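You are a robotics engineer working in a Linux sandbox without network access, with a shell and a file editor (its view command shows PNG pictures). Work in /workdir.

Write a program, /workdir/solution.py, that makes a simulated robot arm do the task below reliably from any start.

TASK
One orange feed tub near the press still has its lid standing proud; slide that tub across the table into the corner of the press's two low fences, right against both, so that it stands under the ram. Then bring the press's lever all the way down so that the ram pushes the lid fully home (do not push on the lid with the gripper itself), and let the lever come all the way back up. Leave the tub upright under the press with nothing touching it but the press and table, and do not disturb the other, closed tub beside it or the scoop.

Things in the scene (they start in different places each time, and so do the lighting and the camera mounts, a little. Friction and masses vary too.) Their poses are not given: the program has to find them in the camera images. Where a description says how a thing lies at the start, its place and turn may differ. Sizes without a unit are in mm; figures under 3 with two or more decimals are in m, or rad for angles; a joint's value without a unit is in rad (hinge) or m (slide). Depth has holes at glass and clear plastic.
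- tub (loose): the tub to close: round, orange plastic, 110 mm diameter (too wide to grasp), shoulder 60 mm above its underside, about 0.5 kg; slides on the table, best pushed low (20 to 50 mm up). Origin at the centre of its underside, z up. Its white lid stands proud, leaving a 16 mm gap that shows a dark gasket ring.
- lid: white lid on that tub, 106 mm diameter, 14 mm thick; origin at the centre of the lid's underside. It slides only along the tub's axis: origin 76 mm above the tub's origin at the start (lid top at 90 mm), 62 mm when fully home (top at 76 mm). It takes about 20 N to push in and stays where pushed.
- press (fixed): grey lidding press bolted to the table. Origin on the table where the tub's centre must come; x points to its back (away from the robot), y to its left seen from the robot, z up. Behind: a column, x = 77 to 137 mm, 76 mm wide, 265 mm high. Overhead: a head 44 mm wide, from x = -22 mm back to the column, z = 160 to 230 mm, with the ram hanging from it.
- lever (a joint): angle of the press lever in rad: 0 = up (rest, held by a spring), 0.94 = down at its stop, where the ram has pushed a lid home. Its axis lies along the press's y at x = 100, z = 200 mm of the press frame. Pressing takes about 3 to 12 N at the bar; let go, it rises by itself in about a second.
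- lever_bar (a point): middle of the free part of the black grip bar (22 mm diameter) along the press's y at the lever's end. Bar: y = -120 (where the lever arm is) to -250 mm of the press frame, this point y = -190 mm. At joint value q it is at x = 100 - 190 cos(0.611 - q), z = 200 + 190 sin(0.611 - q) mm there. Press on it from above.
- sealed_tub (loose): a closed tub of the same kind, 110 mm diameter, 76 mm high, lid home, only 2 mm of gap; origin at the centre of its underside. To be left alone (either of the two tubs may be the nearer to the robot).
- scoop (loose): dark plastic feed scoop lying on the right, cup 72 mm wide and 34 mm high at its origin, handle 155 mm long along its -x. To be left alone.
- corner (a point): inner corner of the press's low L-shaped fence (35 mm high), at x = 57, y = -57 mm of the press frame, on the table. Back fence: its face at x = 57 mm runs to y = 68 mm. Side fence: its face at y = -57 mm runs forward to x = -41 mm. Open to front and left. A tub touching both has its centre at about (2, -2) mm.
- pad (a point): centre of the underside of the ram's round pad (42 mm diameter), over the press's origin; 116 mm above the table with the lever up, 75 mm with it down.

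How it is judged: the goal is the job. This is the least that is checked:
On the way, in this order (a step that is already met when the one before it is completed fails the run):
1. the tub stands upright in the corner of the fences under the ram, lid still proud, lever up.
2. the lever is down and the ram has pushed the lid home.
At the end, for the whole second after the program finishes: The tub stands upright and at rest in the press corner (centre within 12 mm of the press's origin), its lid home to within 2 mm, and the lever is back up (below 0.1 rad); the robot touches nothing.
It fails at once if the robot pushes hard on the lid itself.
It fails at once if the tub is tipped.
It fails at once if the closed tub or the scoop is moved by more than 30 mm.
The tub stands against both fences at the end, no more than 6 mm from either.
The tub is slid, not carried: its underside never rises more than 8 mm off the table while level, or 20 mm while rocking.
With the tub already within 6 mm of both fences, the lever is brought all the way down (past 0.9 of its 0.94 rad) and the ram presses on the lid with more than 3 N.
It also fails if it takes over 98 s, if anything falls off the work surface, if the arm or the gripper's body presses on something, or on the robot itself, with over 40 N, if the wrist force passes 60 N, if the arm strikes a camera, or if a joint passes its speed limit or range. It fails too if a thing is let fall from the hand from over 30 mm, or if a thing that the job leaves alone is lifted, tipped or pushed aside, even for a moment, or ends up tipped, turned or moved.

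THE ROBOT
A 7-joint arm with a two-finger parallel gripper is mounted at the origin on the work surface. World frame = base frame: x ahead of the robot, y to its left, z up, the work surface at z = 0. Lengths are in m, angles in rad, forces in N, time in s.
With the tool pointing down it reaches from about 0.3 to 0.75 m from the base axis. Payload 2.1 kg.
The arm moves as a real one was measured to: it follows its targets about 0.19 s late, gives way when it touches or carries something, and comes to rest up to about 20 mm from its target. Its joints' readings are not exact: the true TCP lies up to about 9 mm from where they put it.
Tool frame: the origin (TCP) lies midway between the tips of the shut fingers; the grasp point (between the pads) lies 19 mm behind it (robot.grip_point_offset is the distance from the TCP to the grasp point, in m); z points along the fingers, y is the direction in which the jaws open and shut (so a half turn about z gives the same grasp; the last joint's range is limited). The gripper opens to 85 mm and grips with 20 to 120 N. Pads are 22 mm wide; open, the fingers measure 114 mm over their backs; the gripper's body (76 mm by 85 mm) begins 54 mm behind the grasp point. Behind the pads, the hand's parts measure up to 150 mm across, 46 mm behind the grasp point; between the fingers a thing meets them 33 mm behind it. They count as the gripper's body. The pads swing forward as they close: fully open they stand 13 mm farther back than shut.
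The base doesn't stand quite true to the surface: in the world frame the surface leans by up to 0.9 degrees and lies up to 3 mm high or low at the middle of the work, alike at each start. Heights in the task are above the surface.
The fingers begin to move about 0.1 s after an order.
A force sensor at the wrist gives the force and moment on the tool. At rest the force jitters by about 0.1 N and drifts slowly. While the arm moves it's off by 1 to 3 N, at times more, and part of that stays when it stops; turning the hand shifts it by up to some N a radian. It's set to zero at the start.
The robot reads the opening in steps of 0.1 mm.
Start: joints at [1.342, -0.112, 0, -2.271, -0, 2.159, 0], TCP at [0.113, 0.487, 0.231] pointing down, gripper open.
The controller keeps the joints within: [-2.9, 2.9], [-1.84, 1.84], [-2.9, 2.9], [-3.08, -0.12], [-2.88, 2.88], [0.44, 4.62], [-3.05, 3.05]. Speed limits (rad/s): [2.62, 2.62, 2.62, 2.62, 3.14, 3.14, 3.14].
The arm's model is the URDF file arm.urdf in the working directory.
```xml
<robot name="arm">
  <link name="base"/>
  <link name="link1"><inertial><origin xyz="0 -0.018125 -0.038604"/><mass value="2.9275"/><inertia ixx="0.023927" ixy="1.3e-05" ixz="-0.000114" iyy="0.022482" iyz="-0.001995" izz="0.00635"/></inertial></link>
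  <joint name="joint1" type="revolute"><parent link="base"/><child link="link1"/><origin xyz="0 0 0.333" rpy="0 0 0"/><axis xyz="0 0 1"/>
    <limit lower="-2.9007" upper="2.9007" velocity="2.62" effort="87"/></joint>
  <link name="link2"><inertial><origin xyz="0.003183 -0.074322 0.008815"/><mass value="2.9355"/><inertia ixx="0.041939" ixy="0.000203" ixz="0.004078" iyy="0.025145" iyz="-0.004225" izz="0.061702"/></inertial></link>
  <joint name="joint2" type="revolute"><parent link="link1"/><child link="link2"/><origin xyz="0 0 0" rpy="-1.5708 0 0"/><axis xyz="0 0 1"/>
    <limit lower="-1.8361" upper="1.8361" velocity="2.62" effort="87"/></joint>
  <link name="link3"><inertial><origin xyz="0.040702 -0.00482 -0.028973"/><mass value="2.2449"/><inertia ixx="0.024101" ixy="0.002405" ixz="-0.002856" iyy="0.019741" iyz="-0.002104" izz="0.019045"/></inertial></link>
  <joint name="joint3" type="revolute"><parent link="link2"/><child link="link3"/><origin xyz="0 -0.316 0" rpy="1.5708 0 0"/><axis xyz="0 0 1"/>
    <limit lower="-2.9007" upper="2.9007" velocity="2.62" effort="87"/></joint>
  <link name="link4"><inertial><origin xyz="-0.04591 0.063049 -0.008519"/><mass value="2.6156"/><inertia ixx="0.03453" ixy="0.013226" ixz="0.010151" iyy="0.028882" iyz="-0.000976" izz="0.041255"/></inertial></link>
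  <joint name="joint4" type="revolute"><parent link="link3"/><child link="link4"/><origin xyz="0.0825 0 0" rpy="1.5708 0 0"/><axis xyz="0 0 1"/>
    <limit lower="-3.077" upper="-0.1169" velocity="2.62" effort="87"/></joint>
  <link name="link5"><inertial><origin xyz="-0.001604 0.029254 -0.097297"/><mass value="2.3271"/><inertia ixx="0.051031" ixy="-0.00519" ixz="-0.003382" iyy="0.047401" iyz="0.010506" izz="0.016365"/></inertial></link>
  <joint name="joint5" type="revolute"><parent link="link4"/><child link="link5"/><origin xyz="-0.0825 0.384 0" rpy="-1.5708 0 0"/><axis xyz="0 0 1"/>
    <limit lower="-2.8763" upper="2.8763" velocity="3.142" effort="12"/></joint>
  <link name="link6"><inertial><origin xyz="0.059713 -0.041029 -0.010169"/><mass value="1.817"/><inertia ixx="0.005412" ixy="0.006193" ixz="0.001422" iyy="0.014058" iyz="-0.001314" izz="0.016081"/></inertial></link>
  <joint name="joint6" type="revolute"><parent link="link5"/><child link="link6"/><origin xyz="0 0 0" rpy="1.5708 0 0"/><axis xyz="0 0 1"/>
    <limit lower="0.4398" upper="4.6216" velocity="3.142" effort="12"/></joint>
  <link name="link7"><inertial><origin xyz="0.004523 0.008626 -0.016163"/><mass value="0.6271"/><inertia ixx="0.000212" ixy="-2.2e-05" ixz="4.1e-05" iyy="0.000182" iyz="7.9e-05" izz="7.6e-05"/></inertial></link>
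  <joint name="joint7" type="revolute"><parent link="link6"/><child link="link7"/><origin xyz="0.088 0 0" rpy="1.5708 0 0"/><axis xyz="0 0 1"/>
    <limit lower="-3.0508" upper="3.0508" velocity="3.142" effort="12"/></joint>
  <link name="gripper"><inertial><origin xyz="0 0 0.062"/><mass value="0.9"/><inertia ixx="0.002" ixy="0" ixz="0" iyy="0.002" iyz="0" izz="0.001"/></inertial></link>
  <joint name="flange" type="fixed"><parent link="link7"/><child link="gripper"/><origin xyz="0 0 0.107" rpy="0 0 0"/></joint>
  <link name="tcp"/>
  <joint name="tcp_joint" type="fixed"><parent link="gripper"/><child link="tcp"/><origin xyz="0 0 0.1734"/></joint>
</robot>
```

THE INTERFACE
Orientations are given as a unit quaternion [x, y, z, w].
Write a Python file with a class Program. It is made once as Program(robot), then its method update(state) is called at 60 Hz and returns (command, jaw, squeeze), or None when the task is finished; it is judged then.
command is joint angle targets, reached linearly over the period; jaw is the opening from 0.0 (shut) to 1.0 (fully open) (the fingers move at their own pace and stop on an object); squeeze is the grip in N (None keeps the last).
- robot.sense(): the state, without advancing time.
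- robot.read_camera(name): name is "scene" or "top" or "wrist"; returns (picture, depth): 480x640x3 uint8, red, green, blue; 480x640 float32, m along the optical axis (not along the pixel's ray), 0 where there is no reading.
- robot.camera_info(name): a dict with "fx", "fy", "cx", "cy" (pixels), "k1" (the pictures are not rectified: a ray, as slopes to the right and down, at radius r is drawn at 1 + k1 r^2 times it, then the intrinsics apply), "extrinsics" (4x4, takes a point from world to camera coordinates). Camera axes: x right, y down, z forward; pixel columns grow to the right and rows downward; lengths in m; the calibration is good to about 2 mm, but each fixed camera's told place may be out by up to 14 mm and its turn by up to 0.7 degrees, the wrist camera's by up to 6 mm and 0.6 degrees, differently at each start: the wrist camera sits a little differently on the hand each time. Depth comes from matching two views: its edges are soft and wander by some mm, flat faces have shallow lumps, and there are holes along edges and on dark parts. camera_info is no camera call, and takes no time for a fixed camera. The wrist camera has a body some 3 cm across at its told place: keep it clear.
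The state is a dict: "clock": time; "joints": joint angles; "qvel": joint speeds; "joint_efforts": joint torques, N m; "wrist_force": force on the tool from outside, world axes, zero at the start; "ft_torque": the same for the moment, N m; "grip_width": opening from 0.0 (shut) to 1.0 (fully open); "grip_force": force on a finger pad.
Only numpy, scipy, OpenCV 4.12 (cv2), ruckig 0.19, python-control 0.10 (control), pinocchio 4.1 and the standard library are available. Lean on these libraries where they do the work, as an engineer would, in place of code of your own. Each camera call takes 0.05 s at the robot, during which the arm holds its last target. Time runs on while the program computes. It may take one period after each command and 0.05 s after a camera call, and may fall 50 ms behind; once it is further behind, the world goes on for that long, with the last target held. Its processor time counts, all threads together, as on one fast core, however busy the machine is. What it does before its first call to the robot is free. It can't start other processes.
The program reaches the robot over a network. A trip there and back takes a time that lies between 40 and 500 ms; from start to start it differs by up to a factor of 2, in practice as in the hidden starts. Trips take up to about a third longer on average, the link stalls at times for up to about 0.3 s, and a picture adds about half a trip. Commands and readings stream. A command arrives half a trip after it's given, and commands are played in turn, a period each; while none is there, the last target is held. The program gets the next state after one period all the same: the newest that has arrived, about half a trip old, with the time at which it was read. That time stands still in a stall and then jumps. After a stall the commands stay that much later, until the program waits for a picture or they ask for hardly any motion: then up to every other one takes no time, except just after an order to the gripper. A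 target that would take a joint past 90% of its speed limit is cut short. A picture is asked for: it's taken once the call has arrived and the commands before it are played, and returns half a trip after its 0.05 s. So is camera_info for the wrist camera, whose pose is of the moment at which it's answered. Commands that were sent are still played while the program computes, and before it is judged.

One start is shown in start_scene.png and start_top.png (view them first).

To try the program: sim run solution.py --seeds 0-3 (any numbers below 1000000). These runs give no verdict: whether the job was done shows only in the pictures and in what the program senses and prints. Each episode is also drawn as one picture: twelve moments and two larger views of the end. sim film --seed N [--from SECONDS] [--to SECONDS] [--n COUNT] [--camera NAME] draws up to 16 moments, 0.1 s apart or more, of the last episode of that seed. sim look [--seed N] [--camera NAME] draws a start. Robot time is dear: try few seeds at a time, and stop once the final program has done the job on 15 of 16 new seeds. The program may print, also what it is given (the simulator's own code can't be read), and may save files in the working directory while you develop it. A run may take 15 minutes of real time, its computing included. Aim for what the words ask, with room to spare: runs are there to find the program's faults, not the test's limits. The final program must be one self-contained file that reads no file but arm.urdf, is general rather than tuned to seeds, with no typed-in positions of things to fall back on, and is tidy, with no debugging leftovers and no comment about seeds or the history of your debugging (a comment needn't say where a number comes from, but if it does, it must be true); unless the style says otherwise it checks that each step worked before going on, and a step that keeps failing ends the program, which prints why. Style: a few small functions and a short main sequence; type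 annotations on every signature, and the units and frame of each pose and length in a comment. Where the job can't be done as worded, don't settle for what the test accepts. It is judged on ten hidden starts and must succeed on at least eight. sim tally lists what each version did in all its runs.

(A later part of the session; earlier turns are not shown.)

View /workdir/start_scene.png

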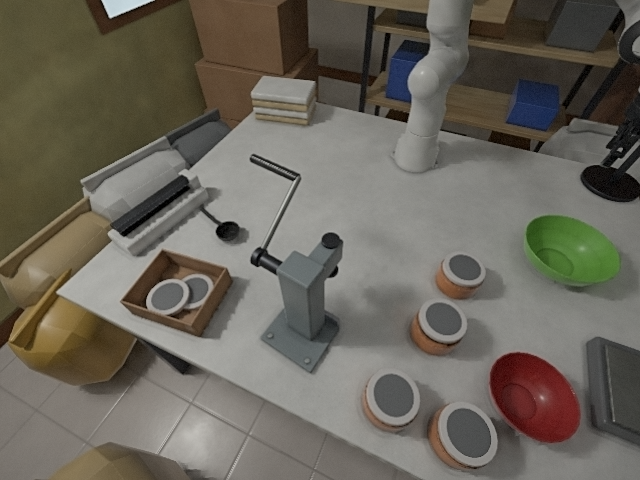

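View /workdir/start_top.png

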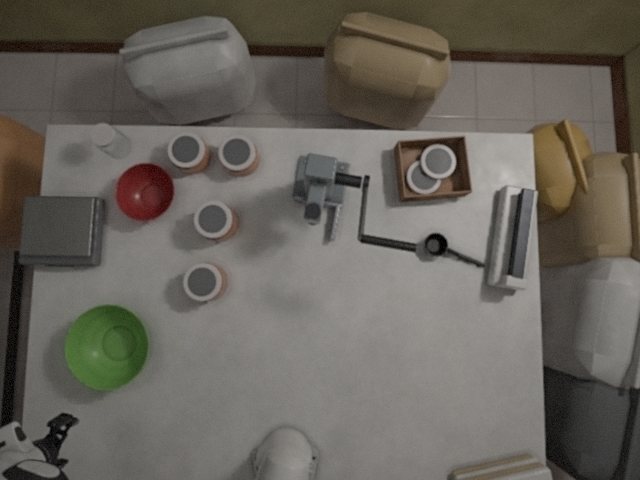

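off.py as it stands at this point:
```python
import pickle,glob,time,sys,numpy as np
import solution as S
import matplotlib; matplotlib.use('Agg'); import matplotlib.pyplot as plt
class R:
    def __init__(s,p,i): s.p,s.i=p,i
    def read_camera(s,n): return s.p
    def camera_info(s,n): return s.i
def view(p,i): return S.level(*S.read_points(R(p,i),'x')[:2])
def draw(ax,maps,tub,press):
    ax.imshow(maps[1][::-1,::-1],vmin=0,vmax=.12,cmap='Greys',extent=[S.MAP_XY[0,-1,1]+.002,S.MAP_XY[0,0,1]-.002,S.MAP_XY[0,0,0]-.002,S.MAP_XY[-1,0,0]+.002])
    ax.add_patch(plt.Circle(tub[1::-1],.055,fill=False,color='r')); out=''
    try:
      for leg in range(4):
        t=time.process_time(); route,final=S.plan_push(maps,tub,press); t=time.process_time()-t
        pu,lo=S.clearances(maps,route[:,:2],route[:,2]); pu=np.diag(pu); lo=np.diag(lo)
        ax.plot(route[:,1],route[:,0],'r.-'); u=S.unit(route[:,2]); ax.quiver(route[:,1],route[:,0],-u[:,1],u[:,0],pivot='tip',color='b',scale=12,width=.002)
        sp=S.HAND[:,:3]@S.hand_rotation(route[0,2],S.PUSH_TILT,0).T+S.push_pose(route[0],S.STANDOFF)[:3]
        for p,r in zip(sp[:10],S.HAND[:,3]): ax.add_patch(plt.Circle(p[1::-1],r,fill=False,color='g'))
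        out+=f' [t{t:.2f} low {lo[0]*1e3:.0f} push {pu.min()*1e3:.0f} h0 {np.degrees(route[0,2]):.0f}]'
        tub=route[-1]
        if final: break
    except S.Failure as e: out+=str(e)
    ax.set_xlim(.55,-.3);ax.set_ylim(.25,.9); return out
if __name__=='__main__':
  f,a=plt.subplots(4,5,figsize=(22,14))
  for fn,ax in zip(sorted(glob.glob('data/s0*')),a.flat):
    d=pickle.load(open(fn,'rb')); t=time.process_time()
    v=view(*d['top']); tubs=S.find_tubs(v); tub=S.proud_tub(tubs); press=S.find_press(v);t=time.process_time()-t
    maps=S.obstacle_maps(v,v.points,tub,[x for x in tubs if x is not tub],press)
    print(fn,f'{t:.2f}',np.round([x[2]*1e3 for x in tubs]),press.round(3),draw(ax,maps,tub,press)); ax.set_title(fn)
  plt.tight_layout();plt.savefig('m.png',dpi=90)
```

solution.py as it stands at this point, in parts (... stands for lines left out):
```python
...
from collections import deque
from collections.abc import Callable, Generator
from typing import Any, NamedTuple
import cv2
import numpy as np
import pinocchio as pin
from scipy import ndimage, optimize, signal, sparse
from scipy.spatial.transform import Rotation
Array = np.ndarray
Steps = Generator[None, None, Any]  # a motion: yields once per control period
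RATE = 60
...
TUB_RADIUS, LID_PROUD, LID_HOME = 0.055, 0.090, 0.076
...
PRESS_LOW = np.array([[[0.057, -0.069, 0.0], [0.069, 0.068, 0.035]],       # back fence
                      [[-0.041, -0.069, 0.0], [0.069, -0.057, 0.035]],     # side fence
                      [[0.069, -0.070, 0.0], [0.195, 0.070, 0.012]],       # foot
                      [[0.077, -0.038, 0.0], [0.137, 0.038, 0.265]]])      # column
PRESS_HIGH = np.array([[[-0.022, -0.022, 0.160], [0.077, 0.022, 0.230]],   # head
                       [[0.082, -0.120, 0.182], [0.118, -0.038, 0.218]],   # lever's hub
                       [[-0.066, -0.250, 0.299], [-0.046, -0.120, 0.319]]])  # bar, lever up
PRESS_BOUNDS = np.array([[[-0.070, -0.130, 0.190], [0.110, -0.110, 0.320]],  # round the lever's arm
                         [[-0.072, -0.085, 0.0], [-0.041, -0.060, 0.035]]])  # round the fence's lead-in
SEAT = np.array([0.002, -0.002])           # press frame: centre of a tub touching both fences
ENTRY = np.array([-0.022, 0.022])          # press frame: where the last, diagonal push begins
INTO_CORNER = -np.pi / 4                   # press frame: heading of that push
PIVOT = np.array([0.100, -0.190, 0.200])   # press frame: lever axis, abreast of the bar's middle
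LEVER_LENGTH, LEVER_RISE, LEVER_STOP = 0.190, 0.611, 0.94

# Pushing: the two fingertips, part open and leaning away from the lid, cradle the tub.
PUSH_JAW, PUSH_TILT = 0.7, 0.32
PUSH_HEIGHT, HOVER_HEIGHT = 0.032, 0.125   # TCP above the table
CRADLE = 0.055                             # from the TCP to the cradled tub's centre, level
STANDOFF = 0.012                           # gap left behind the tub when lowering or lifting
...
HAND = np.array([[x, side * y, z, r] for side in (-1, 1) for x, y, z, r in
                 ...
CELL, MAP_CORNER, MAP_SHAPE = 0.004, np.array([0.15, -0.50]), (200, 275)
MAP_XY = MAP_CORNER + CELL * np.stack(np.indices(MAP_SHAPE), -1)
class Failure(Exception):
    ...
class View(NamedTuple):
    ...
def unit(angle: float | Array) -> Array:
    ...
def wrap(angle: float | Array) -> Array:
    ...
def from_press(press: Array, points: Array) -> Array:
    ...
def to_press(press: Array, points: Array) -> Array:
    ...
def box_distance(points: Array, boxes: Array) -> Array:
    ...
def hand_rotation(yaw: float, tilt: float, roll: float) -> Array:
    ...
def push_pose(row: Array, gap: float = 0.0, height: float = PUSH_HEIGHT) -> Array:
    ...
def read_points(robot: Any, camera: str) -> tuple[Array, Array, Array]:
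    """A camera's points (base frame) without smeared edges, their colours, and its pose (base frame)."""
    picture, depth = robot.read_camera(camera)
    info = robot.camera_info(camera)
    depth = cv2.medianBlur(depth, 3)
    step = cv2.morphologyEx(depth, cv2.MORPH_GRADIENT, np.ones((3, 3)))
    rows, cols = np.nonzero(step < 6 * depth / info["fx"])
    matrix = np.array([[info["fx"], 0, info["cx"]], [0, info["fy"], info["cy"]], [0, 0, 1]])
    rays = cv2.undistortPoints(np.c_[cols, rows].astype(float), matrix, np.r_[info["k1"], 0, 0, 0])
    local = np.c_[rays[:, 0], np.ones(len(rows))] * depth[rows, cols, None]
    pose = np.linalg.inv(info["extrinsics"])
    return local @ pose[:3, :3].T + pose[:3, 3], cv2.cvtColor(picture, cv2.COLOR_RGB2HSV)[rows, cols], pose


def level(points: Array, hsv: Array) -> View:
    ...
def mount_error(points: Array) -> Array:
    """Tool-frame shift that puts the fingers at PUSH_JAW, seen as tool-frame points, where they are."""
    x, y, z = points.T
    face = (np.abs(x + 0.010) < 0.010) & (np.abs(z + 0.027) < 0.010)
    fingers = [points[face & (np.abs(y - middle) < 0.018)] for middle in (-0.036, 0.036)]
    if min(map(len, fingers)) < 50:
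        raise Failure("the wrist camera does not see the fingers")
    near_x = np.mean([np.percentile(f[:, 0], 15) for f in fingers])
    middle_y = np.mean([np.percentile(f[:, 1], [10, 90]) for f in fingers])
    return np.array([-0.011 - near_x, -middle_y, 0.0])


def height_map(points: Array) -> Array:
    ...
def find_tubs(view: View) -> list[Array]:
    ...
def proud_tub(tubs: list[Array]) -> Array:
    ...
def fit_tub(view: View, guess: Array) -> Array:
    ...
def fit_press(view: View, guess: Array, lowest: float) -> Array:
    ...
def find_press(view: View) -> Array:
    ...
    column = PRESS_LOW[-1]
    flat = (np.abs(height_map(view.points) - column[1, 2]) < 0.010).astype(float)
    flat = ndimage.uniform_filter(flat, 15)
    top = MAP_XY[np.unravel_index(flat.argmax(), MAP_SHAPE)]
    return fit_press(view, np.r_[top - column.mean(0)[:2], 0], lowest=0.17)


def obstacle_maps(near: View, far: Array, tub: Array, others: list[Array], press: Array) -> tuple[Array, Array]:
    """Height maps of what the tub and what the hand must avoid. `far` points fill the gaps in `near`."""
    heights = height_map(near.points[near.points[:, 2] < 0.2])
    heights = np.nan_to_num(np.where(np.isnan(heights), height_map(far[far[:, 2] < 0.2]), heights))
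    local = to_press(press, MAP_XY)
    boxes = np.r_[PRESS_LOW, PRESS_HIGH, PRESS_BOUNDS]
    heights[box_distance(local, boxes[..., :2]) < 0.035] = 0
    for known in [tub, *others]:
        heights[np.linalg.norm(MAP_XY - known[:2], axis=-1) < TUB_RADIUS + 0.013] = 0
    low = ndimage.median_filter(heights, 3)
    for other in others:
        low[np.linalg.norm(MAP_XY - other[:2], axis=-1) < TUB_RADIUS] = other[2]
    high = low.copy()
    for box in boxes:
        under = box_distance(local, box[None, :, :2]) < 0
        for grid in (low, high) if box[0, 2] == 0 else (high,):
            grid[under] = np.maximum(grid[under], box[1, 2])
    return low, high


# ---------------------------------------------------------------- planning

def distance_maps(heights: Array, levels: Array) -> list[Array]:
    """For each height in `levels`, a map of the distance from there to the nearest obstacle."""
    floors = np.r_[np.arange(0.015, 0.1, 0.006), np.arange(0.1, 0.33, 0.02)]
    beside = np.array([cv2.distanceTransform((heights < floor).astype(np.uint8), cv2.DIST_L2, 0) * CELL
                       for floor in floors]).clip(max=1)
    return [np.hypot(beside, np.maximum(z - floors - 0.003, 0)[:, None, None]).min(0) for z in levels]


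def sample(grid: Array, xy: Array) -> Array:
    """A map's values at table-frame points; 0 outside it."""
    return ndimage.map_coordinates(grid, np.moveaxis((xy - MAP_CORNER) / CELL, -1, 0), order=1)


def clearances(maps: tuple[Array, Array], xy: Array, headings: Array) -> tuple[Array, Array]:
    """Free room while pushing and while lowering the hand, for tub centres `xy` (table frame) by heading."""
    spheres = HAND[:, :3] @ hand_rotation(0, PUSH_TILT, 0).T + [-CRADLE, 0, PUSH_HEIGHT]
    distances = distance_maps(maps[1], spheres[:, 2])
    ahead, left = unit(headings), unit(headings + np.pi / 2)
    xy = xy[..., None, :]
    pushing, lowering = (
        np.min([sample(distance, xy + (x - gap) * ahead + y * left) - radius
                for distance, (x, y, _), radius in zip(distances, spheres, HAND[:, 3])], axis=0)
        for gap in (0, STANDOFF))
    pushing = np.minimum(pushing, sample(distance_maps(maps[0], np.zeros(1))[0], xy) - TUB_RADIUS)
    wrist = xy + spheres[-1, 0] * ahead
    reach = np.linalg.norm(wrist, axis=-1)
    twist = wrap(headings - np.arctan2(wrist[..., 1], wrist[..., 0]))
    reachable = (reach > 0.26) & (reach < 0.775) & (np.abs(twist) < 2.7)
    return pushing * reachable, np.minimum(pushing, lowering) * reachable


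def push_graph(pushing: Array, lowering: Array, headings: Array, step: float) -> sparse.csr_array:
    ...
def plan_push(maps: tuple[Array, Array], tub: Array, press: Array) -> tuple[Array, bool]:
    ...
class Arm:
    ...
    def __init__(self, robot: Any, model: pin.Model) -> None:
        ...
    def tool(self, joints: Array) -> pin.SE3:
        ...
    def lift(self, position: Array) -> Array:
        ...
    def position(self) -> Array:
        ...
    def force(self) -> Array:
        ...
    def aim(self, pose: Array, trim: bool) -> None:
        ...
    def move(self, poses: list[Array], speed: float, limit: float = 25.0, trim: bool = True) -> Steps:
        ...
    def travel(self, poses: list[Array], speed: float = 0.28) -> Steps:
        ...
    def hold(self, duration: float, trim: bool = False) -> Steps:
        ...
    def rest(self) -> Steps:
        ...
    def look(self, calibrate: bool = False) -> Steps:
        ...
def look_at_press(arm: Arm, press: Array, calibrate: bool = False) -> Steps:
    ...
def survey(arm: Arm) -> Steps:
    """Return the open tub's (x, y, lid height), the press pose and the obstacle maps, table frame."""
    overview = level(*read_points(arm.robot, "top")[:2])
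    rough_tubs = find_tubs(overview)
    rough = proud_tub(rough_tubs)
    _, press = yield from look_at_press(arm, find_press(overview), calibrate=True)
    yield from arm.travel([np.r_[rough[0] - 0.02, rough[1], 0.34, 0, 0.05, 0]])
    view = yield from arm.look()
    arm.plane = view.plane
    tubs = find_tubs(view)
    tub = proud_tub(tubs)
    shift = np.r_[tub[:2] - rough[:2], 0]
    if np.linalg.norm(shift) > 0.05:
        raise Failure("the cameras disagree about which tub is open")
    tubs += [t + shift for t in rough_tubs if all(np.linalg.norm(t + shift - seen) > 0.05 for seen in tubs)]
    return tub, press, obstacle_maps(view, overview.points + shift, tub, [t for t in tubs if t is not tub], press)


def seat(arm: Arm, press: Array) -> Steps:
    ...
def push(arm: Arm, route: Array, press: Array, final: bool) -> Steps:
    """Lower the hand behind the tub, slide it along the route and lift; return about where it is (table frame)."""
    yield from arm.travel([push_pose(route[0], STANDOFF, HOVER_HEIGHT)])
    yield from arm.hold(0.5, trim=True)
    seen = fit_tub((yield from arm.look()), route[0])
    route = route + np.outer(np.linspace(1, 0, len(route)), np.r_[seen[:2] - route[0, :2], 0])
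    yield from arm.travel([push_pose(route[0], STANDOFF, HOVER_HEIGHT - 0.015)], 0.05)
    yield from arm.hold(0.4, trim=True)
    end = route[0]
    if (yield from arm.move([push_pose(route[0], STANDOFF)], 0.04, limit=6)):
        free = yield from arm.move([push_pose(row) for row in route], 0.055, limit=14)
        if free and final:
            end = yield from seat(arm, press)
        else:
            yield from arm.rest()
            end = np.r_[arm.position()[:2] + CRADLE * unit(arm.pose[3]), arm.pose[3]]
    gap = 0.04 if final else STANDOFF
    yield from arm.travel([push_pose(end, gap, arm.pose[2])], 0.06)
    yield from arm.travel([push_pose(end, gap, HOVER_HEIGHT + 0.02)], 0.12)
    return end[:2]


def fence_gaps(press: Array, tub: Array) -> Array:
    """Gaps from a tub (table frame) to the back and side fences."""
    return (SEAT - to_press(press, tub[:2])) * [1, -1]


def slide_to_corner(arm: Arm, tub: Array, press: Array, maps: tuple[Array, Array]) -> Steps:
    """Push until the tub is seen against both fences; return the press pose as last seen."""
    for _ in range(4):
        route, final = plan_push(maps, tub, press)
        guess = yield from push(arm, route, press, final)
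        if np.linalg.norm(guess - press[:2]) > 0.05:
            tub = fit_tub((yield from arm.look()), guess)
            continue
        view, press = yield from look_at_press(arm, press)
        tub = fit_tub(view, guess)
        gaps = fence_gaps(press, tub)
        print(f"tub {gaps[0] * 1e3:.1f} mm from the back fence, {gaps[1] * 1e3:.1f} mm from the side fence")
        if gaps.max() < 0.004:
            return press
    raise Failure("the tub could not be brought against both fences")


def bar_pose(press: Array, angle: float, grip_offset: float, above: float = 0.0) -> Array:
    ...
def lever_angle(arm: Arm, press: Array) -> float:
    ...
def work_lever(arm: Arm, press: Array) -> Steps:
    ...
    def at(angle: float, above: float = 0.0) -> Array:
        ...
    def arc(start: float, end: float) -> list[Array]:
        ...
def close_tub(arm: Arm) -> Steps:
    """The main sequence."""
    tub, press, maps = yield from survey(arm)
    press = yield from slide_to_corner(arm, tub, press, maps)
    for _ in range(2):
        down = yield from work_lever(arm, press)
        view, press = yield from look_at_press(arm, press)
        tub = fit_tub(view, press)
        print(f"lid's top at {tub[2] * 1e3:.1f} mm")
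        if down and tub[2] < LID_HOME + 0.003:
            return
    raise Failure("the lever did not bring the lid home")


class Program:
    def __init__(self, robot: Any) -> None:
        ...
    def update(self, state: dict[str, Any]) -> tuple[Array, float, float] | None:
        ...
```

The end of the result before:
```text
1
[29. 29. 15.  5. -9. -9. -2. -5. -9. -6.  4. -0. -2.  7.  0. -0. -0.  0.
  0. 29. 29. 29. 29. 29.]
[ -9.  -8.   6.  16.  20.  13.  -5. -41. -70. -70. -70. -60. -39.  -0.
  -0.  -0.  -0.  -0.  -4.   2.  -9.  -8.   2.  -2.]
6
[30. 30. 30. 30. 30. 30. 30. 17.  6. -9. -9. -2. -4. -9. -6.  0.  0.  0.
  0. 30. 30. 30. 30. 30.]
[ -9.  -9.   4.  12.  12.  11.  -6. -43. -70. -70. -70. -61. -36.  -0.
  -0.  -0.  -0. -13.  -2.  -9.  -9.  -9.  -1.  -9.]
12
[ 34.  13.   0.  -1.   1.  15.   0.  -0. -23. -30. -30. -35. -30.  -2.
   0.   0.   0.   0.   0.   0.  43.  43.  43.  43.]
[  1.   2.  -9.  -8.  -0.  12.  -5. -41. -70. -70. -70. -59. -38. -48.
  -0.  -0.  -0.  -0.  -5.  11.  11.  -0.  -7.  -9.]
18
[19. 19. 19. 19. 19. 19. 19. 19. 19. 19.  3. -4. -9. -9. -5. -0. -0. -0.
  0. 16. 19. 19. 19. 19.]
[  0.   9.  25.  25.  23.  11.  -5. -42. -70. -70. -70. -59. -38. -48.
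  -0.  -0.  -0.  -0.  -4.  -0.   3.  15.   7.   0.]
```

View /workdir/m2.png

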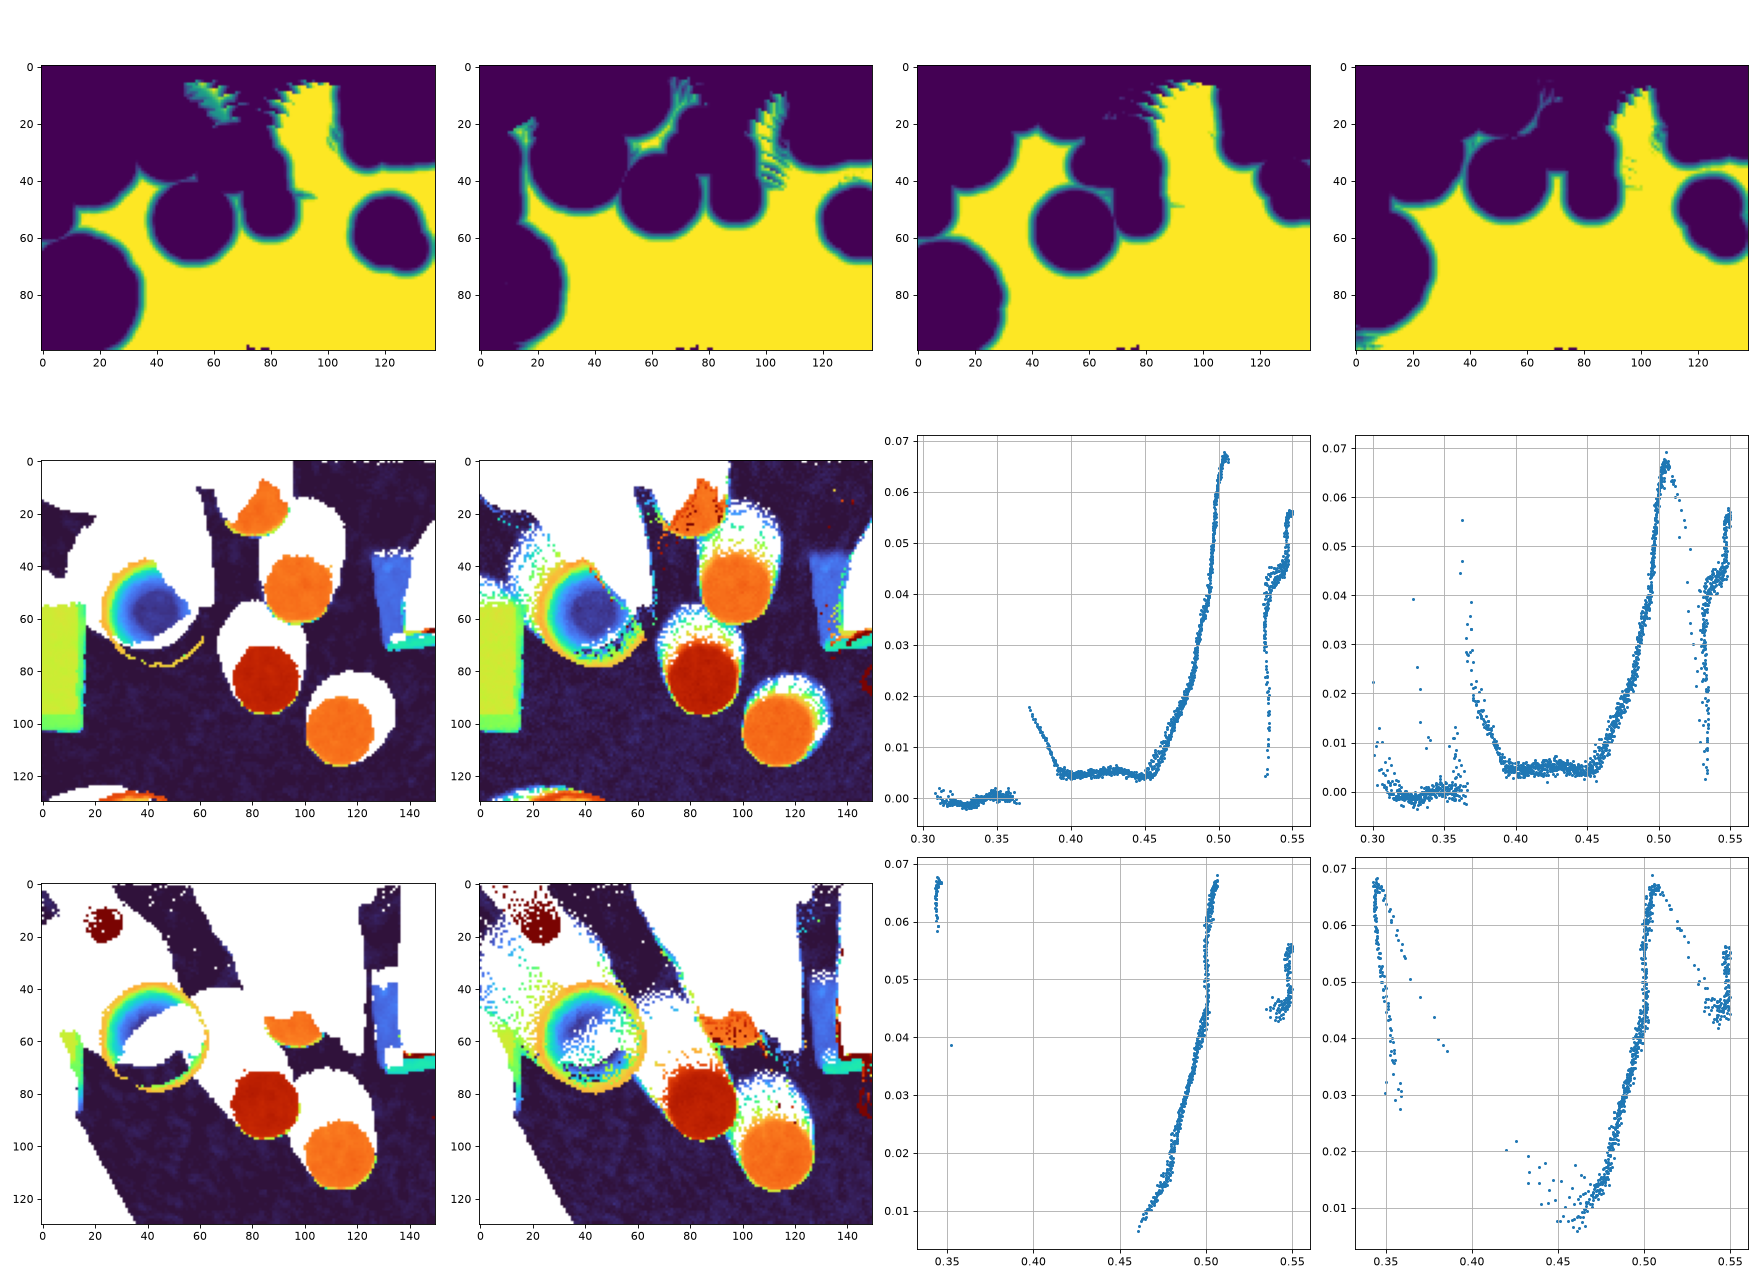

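```bash
cd /workdir; export OMP_NUM_THREADS=1 OPENBLAS_NUM_THREADS=1
cat > ed.py <<'E'
import re
def edit(*pairs):
    s=open('solution.py').read()
    for a,b in pairs:
        assert s.count(a)==1,(s.count(a),a)
        s=s.replace(a,b)
    open('solution.py','w').write(s)
def func(name,new):
    s=open('solution.py').read()
    m=re.search(r'^def '+name+r'\(.*?(?=\n\n\n)',s,re.S|re.M); assert m,name
    open('solution.py','w').write(s[:m.start()]+new.strip('\n')+s[m.end():])
E
python3 - <<'E'
from ed import *
edit(('''    step = cv2.morphologyEx(depth, cv2.MORPH_GRADIENT, np.ones((3, 3)))
    rows, cols = np.nonzero(step < 6 * depth / info["fx"])
''','''    pixel = depth / info["fx"]
    smooth = cv2.morphologyEx(depth, cv2.MORPH_GRADIENT, np.ones((3, 3))) < 6 * pixel
    crest = depth - cv2.erode(np.where(depth > 0, depth, 9), np.ones((7, 7))) < 4 * pixel  # thin rims
    rows, cols = np.nonzero((smooth | crest) & (depth > 0))
'''),
('''    middle_y = np.mean([np.percentile(f[:, 1], [10, 90]) for f in fingers])
''','''    middle_y = (np.percentile(fingers[0][:, 1], 95) + np.percentile(fingers[1][:, 1], 5)) / 2
'''),
('''ENTRY = np.array([-0.022, 0.022])          # press frame: where the last, diagonal push begins
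INTO_CORNER = -np.pi / 4                   # press frame: heading of that push
''','''INTO_CORNER = -np.pi / 4                   # press frame: heading straight into the corner
'''),
('''PRESS_BOUNDS = np.array([[[-0.070, -0.130, 0.190], [0.110, -0.110, 0.320]],  # round the lever's arm
                         [[-0.072, -0.085, 0.0], [-0.041, -0.060, 0.035]]])  # round the fence's lead-in
''','''ROUND_LEAD_IN = np.array([[[-0.072, -0.085, 0.0], [-0.041, -0.063, 0.035]]])
ROUND_LEVER_ARM = np.array([[[-0.070, -0.130, 0.190], [0.110, -0.110, 0.320]]])
'''),
('''def distance_maps(''','''def distance_maps('''),
('''def clearances(maps: tuple[Array, Array], xy: Array, headings: Array) -> tuple[Array, Array]:''','''def clearances(clutter: Array, press: Array, xy: Array, headings: Array) -> tuple[Array, Array]:'''),
('''    distances = distance_maps(maps[1], spheres[:, 2])
''','''    distances = distance_maps(with_press(clutter, press), spheres[:, 2])
'''),
('''    pushing = np.minimum(pushing, sample(distance_maps(maps[0], np.zeros(1))[0], xy) - TUB_RADIUS)
''','''    pushing = np.minimum(pushing, sample(distance_maps(clutter, np.zeros(1))[0], xy) - TUB_RADIUS)
    fence = box_distance(to_press(press, xy), np.r_[PRESS_LOW, ROUND_LEAD_IN][..., :2]) - TUB_RADIUS
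    pushing = np.minimum(pushing, np.where(fence > -0.004, fence + 0.012, 0))  # brushing a fence is harmless
'''),
('''    return tub, press, obstacle_maps(view, overview.points + shift, tub, [t for t in tubs if t is not tub], press)''',
'''    points = np.r_[view.points, overview.points + shift]
    return tub, press, clutter_map(points, tub, [other for other in tubs if other is not tub], press)'''),
("the press pose and the obstacle maps","the press pose and the clutter map"),
("press: Array, maps: tuple[Array, Array]) -> Steps","press: Array, clutter: Array) -> Steps"),
("plan_push(maps, tub, press)","plan_push(clutter, tub, press)"),
("tub, press, maps = yield","tub, press, clutter = yield"),
("slide_to_corner(arm, tub, press, maps)","slide_to_corner(arm, tub, press, clutter)"),
("end = yield from seat(arm, press)","end = yield from seat(arm, press, route[-1, 2])"),
)
func('obstacle_maps','''
def clutter_map(points: Array, tub: Array, others: list[Array], press: Array) -> Array:
    """Height map of everything on the table but the open tub and the press."""
    heights = np.nan_to_num(height_map(points[points[:, 2] < 0.2]))
    outline = np.r_[PRESS_LOW, PRESS_HIGH, ROUND_LEVER_ARM][..., :2]
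    heights[box_distance(to_press(press, MAP_XY), outline) < 0.04] = 0
    for known in [tub, *others]:
        heights[np.linalg.norm(MAP_XY - known[:2], axis=-1) < TUB_RADIUS + 0.013] = 0
    for other in others:
        heights[np.linalg.norm(MAP_XY - other[:2], axis=-1) < TUB_RADIUS + CELL / 2] = other[2]
    return heights


def with_press(heights: Array, press: Array) -> Array:
    """A height map with the press drawn in, solid down to the table."""
    local = to_press(press, MAP_XY)
    for box in np.r_[PRESS_LOW, PRESS_HIGH, ROUND_LEAD_IN, ROUND_LEVER_ARM]:
        heights = np.maximum(heights, box[1, 2] * np.all((local > box[0, :2]) & (local < box[1, :2]), -1))
    return heights
''')
func('plan_push','''
def plan_push(clutter: Array, tub: Array, press: Array) -> tuple[Array, bool]:
    """Route up to where the hand must next be lifted, and whether it ends in the corner."""
    step, turns = 0.01, wrap(np.arange(24) * np.pi / 12)  # press frame: lattice spacing and headings
    goal = SEAT - 0.004 * unit(INTO_CORNER)
    offset = np.round((to_press(press, tub[:2]) - goal) / step).astype(int)
    offset *= np.linalg.norm(offset) > 2.5  # so near, the tub only needs seating
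    low, high = np.minimum(offset, 0) - [22, 8], np.maximum(offset, 0) + [8, 14]
    xy = from_press(press, goal + step * (np.stack(np.indices(high - low), -1) + low))
    xy[*(offset - low)] = tub[:2]
    shape = (*xy.shape[:2], len(turns) + 1)
    first = np.ravel_multi_index((*(offset - low), len(turns)), shape)
    graph = push_graph(*clearances(clutter, press, xy, turns + press[2]), turns, step)
    cost, previous = sparse.csgraph.dijkstra(graph, indices=first, return_predecessors=True)
    askew = np.abs(turns - INTO_CORNER)
    cost = cost.reshape(shape)[*-low, :-1] + np.where(askew < 0.8, 0.5 * askew ** 2, np.inf)
    if np.isinf(cost.min()):
        raise Failure("there is no free way to slide the tub to the press")
    path = [np.ravel_multi_index((*-low, cost.argmin()), shape)]
    while previous[path[0]] != first:
        path.insert(0, previous[path[0]])
    i, j, k = np.unravel_index(path, shape)
    n = np.argmax(np.r_[k, len(turns)])
    route = np.c_[xy[i[:n], j[:n]], turns[k[:n]] + press[2]]
    bearing = np.arctan2(route[:, 1], route[:, 0])
    route[:, 2] = bearing + wrap(route[:, 2] - bearing)
    return route, n == len(k)
''')
func('seat','''
def seat(arm: Arm, press: Array, heading: float) -> Steps:
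    """Lean the cradled tub on one fence, then the other, then both; return the seat as a route row."""
    for overshoot in [(0.004, -0.004), (0.018, -0.008), (0.008, -0.018), (0.016, -0.016)]:  # press frame
        yield from arm.move([push_pose(np.r_[from_press(press, SEAT + overshoot), heading])], 0.04, trim=False)
    yield from arm.rest()
    return np.r_[from_press(press, SEAT), heading]
''')
E
sed -i 's/ax.imshow(maps\[1\]\[/ax.imshow(S.with_press(maps,press)[/; s/S.clearances(maps,route/S.clearances(maps,press,route/; s/S.obstacle_maps(v,v.points/S.clutter_map(v.points/' off.py; python3 off.py
```

View /workdir/m.png

```text
data/s000.pkl 0.36 [78. 90. 77. 78.] [ 0.631 -0.078 -0.105]  [t0.47 low 32 push 15 h0 -66]
data/s001.pkl 0.34 [73. 88. 76. 75.] [0.591 0.033 0.088]  [t0.37 low 6 push 14 h0 155]
data/s002.pkl 0.31 [76. 90. 76. 75.] [ 0.618 -0.137 -0.085]  [t0.47 low 20 push 15 h0 -80]
data/s003.pkl 0.32 [76. 91. 75. 77.] [ 0.593 -0.103  0.1  ]  [t0.51 low 37 push 15 h0 -99]
data/s004.pkl 0.32 [76. 90. 75. 76.] [ 0.653 -0.021  0.013]  [t0.46 low 49 push 15 h0 -89]
data/s005.pkl 0.35 [89. 75. 75. 74.] [ 0.623 -0.064 -0.023]  [t0.53 low 33 push 15 h0 -61]
data/s006.pkl 0.38 [90. 75. 77. 77.] [ 0.635 -0.061 -0.011]  [t0.50 low 28 push 15 h0 -121]
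data/s007.pkl 0.34 [78. 91. 77. 79.] [ 0.644 -0.09  -0.159]  [t0.56 low 40 push 15 h0 -84]
data/s008.pkl 0.33 [89. 75. 77. 76.] [ 0.603 -0.041 -0.012]  [t0.44 low 32 push 15 h0 -46]
data/s009.pkl 0.33 [88. 77. 78. 77.] [ 0.633 -0.107  0.013]  [t0.54 low 28 push 15 h0 -74]
data/s010.pkl 0.34 [75. 90. 75. 75.] [ 0.625 -0.096 -0.136]  [t0.52 low 46 push 15 h0 -53]
data/s011.pkl 0.33 [89. 76. 75. 75.] [ 0.6   -0.081 -0.161]  [t0.59 low 22 push 15 h0 -69]
data/s012.pkl 0.33 [79. 91. 75. 75.] [ 0.602  0.044 -0.089]  [t0.43 low 23 push 10 h0 -95]
data/s013.pkl 0.29 [77. 88. 78. 76.] [ 0.669 -0.05   0.024]  [t0.51 low 19 push 15 h0 -89]
data/s014.pkl 0.33 [90. 75. 77. 78.] [ 0.656 -0.042  0.049]  [t0.45 low 28 push 15 h0 -57]
data/s015.pkl 0.27 [92. 78. 77. 77.] [ 0.641 -0.01  -0.161]  [t0.45 low 22 push 15 h0 -69]
data/s016.pkl 0.30 [90. 77. 77. 77.] [ 0.627 -0.16   0.016]  [t0.51 low 35 push 15 h0 -119]
data/s017.pkl 0.30 [91. 77. 77. 78.] [ 0.616 -0.055  0.026]  [t0.46 low 96 push 15 h0 -58]
data/s018.pkl 0.36 [91. 75. 77. 76.] [ 0.65  -0.006 -0.078]  [t0.55 low 17 push 15 h0 -109]
data/s019.pkl 0.36 [89. 75. 76. 75.] [ 0.628  0.011 -0.038]  [t0.49 low 47 push 11 h0 -92]
```

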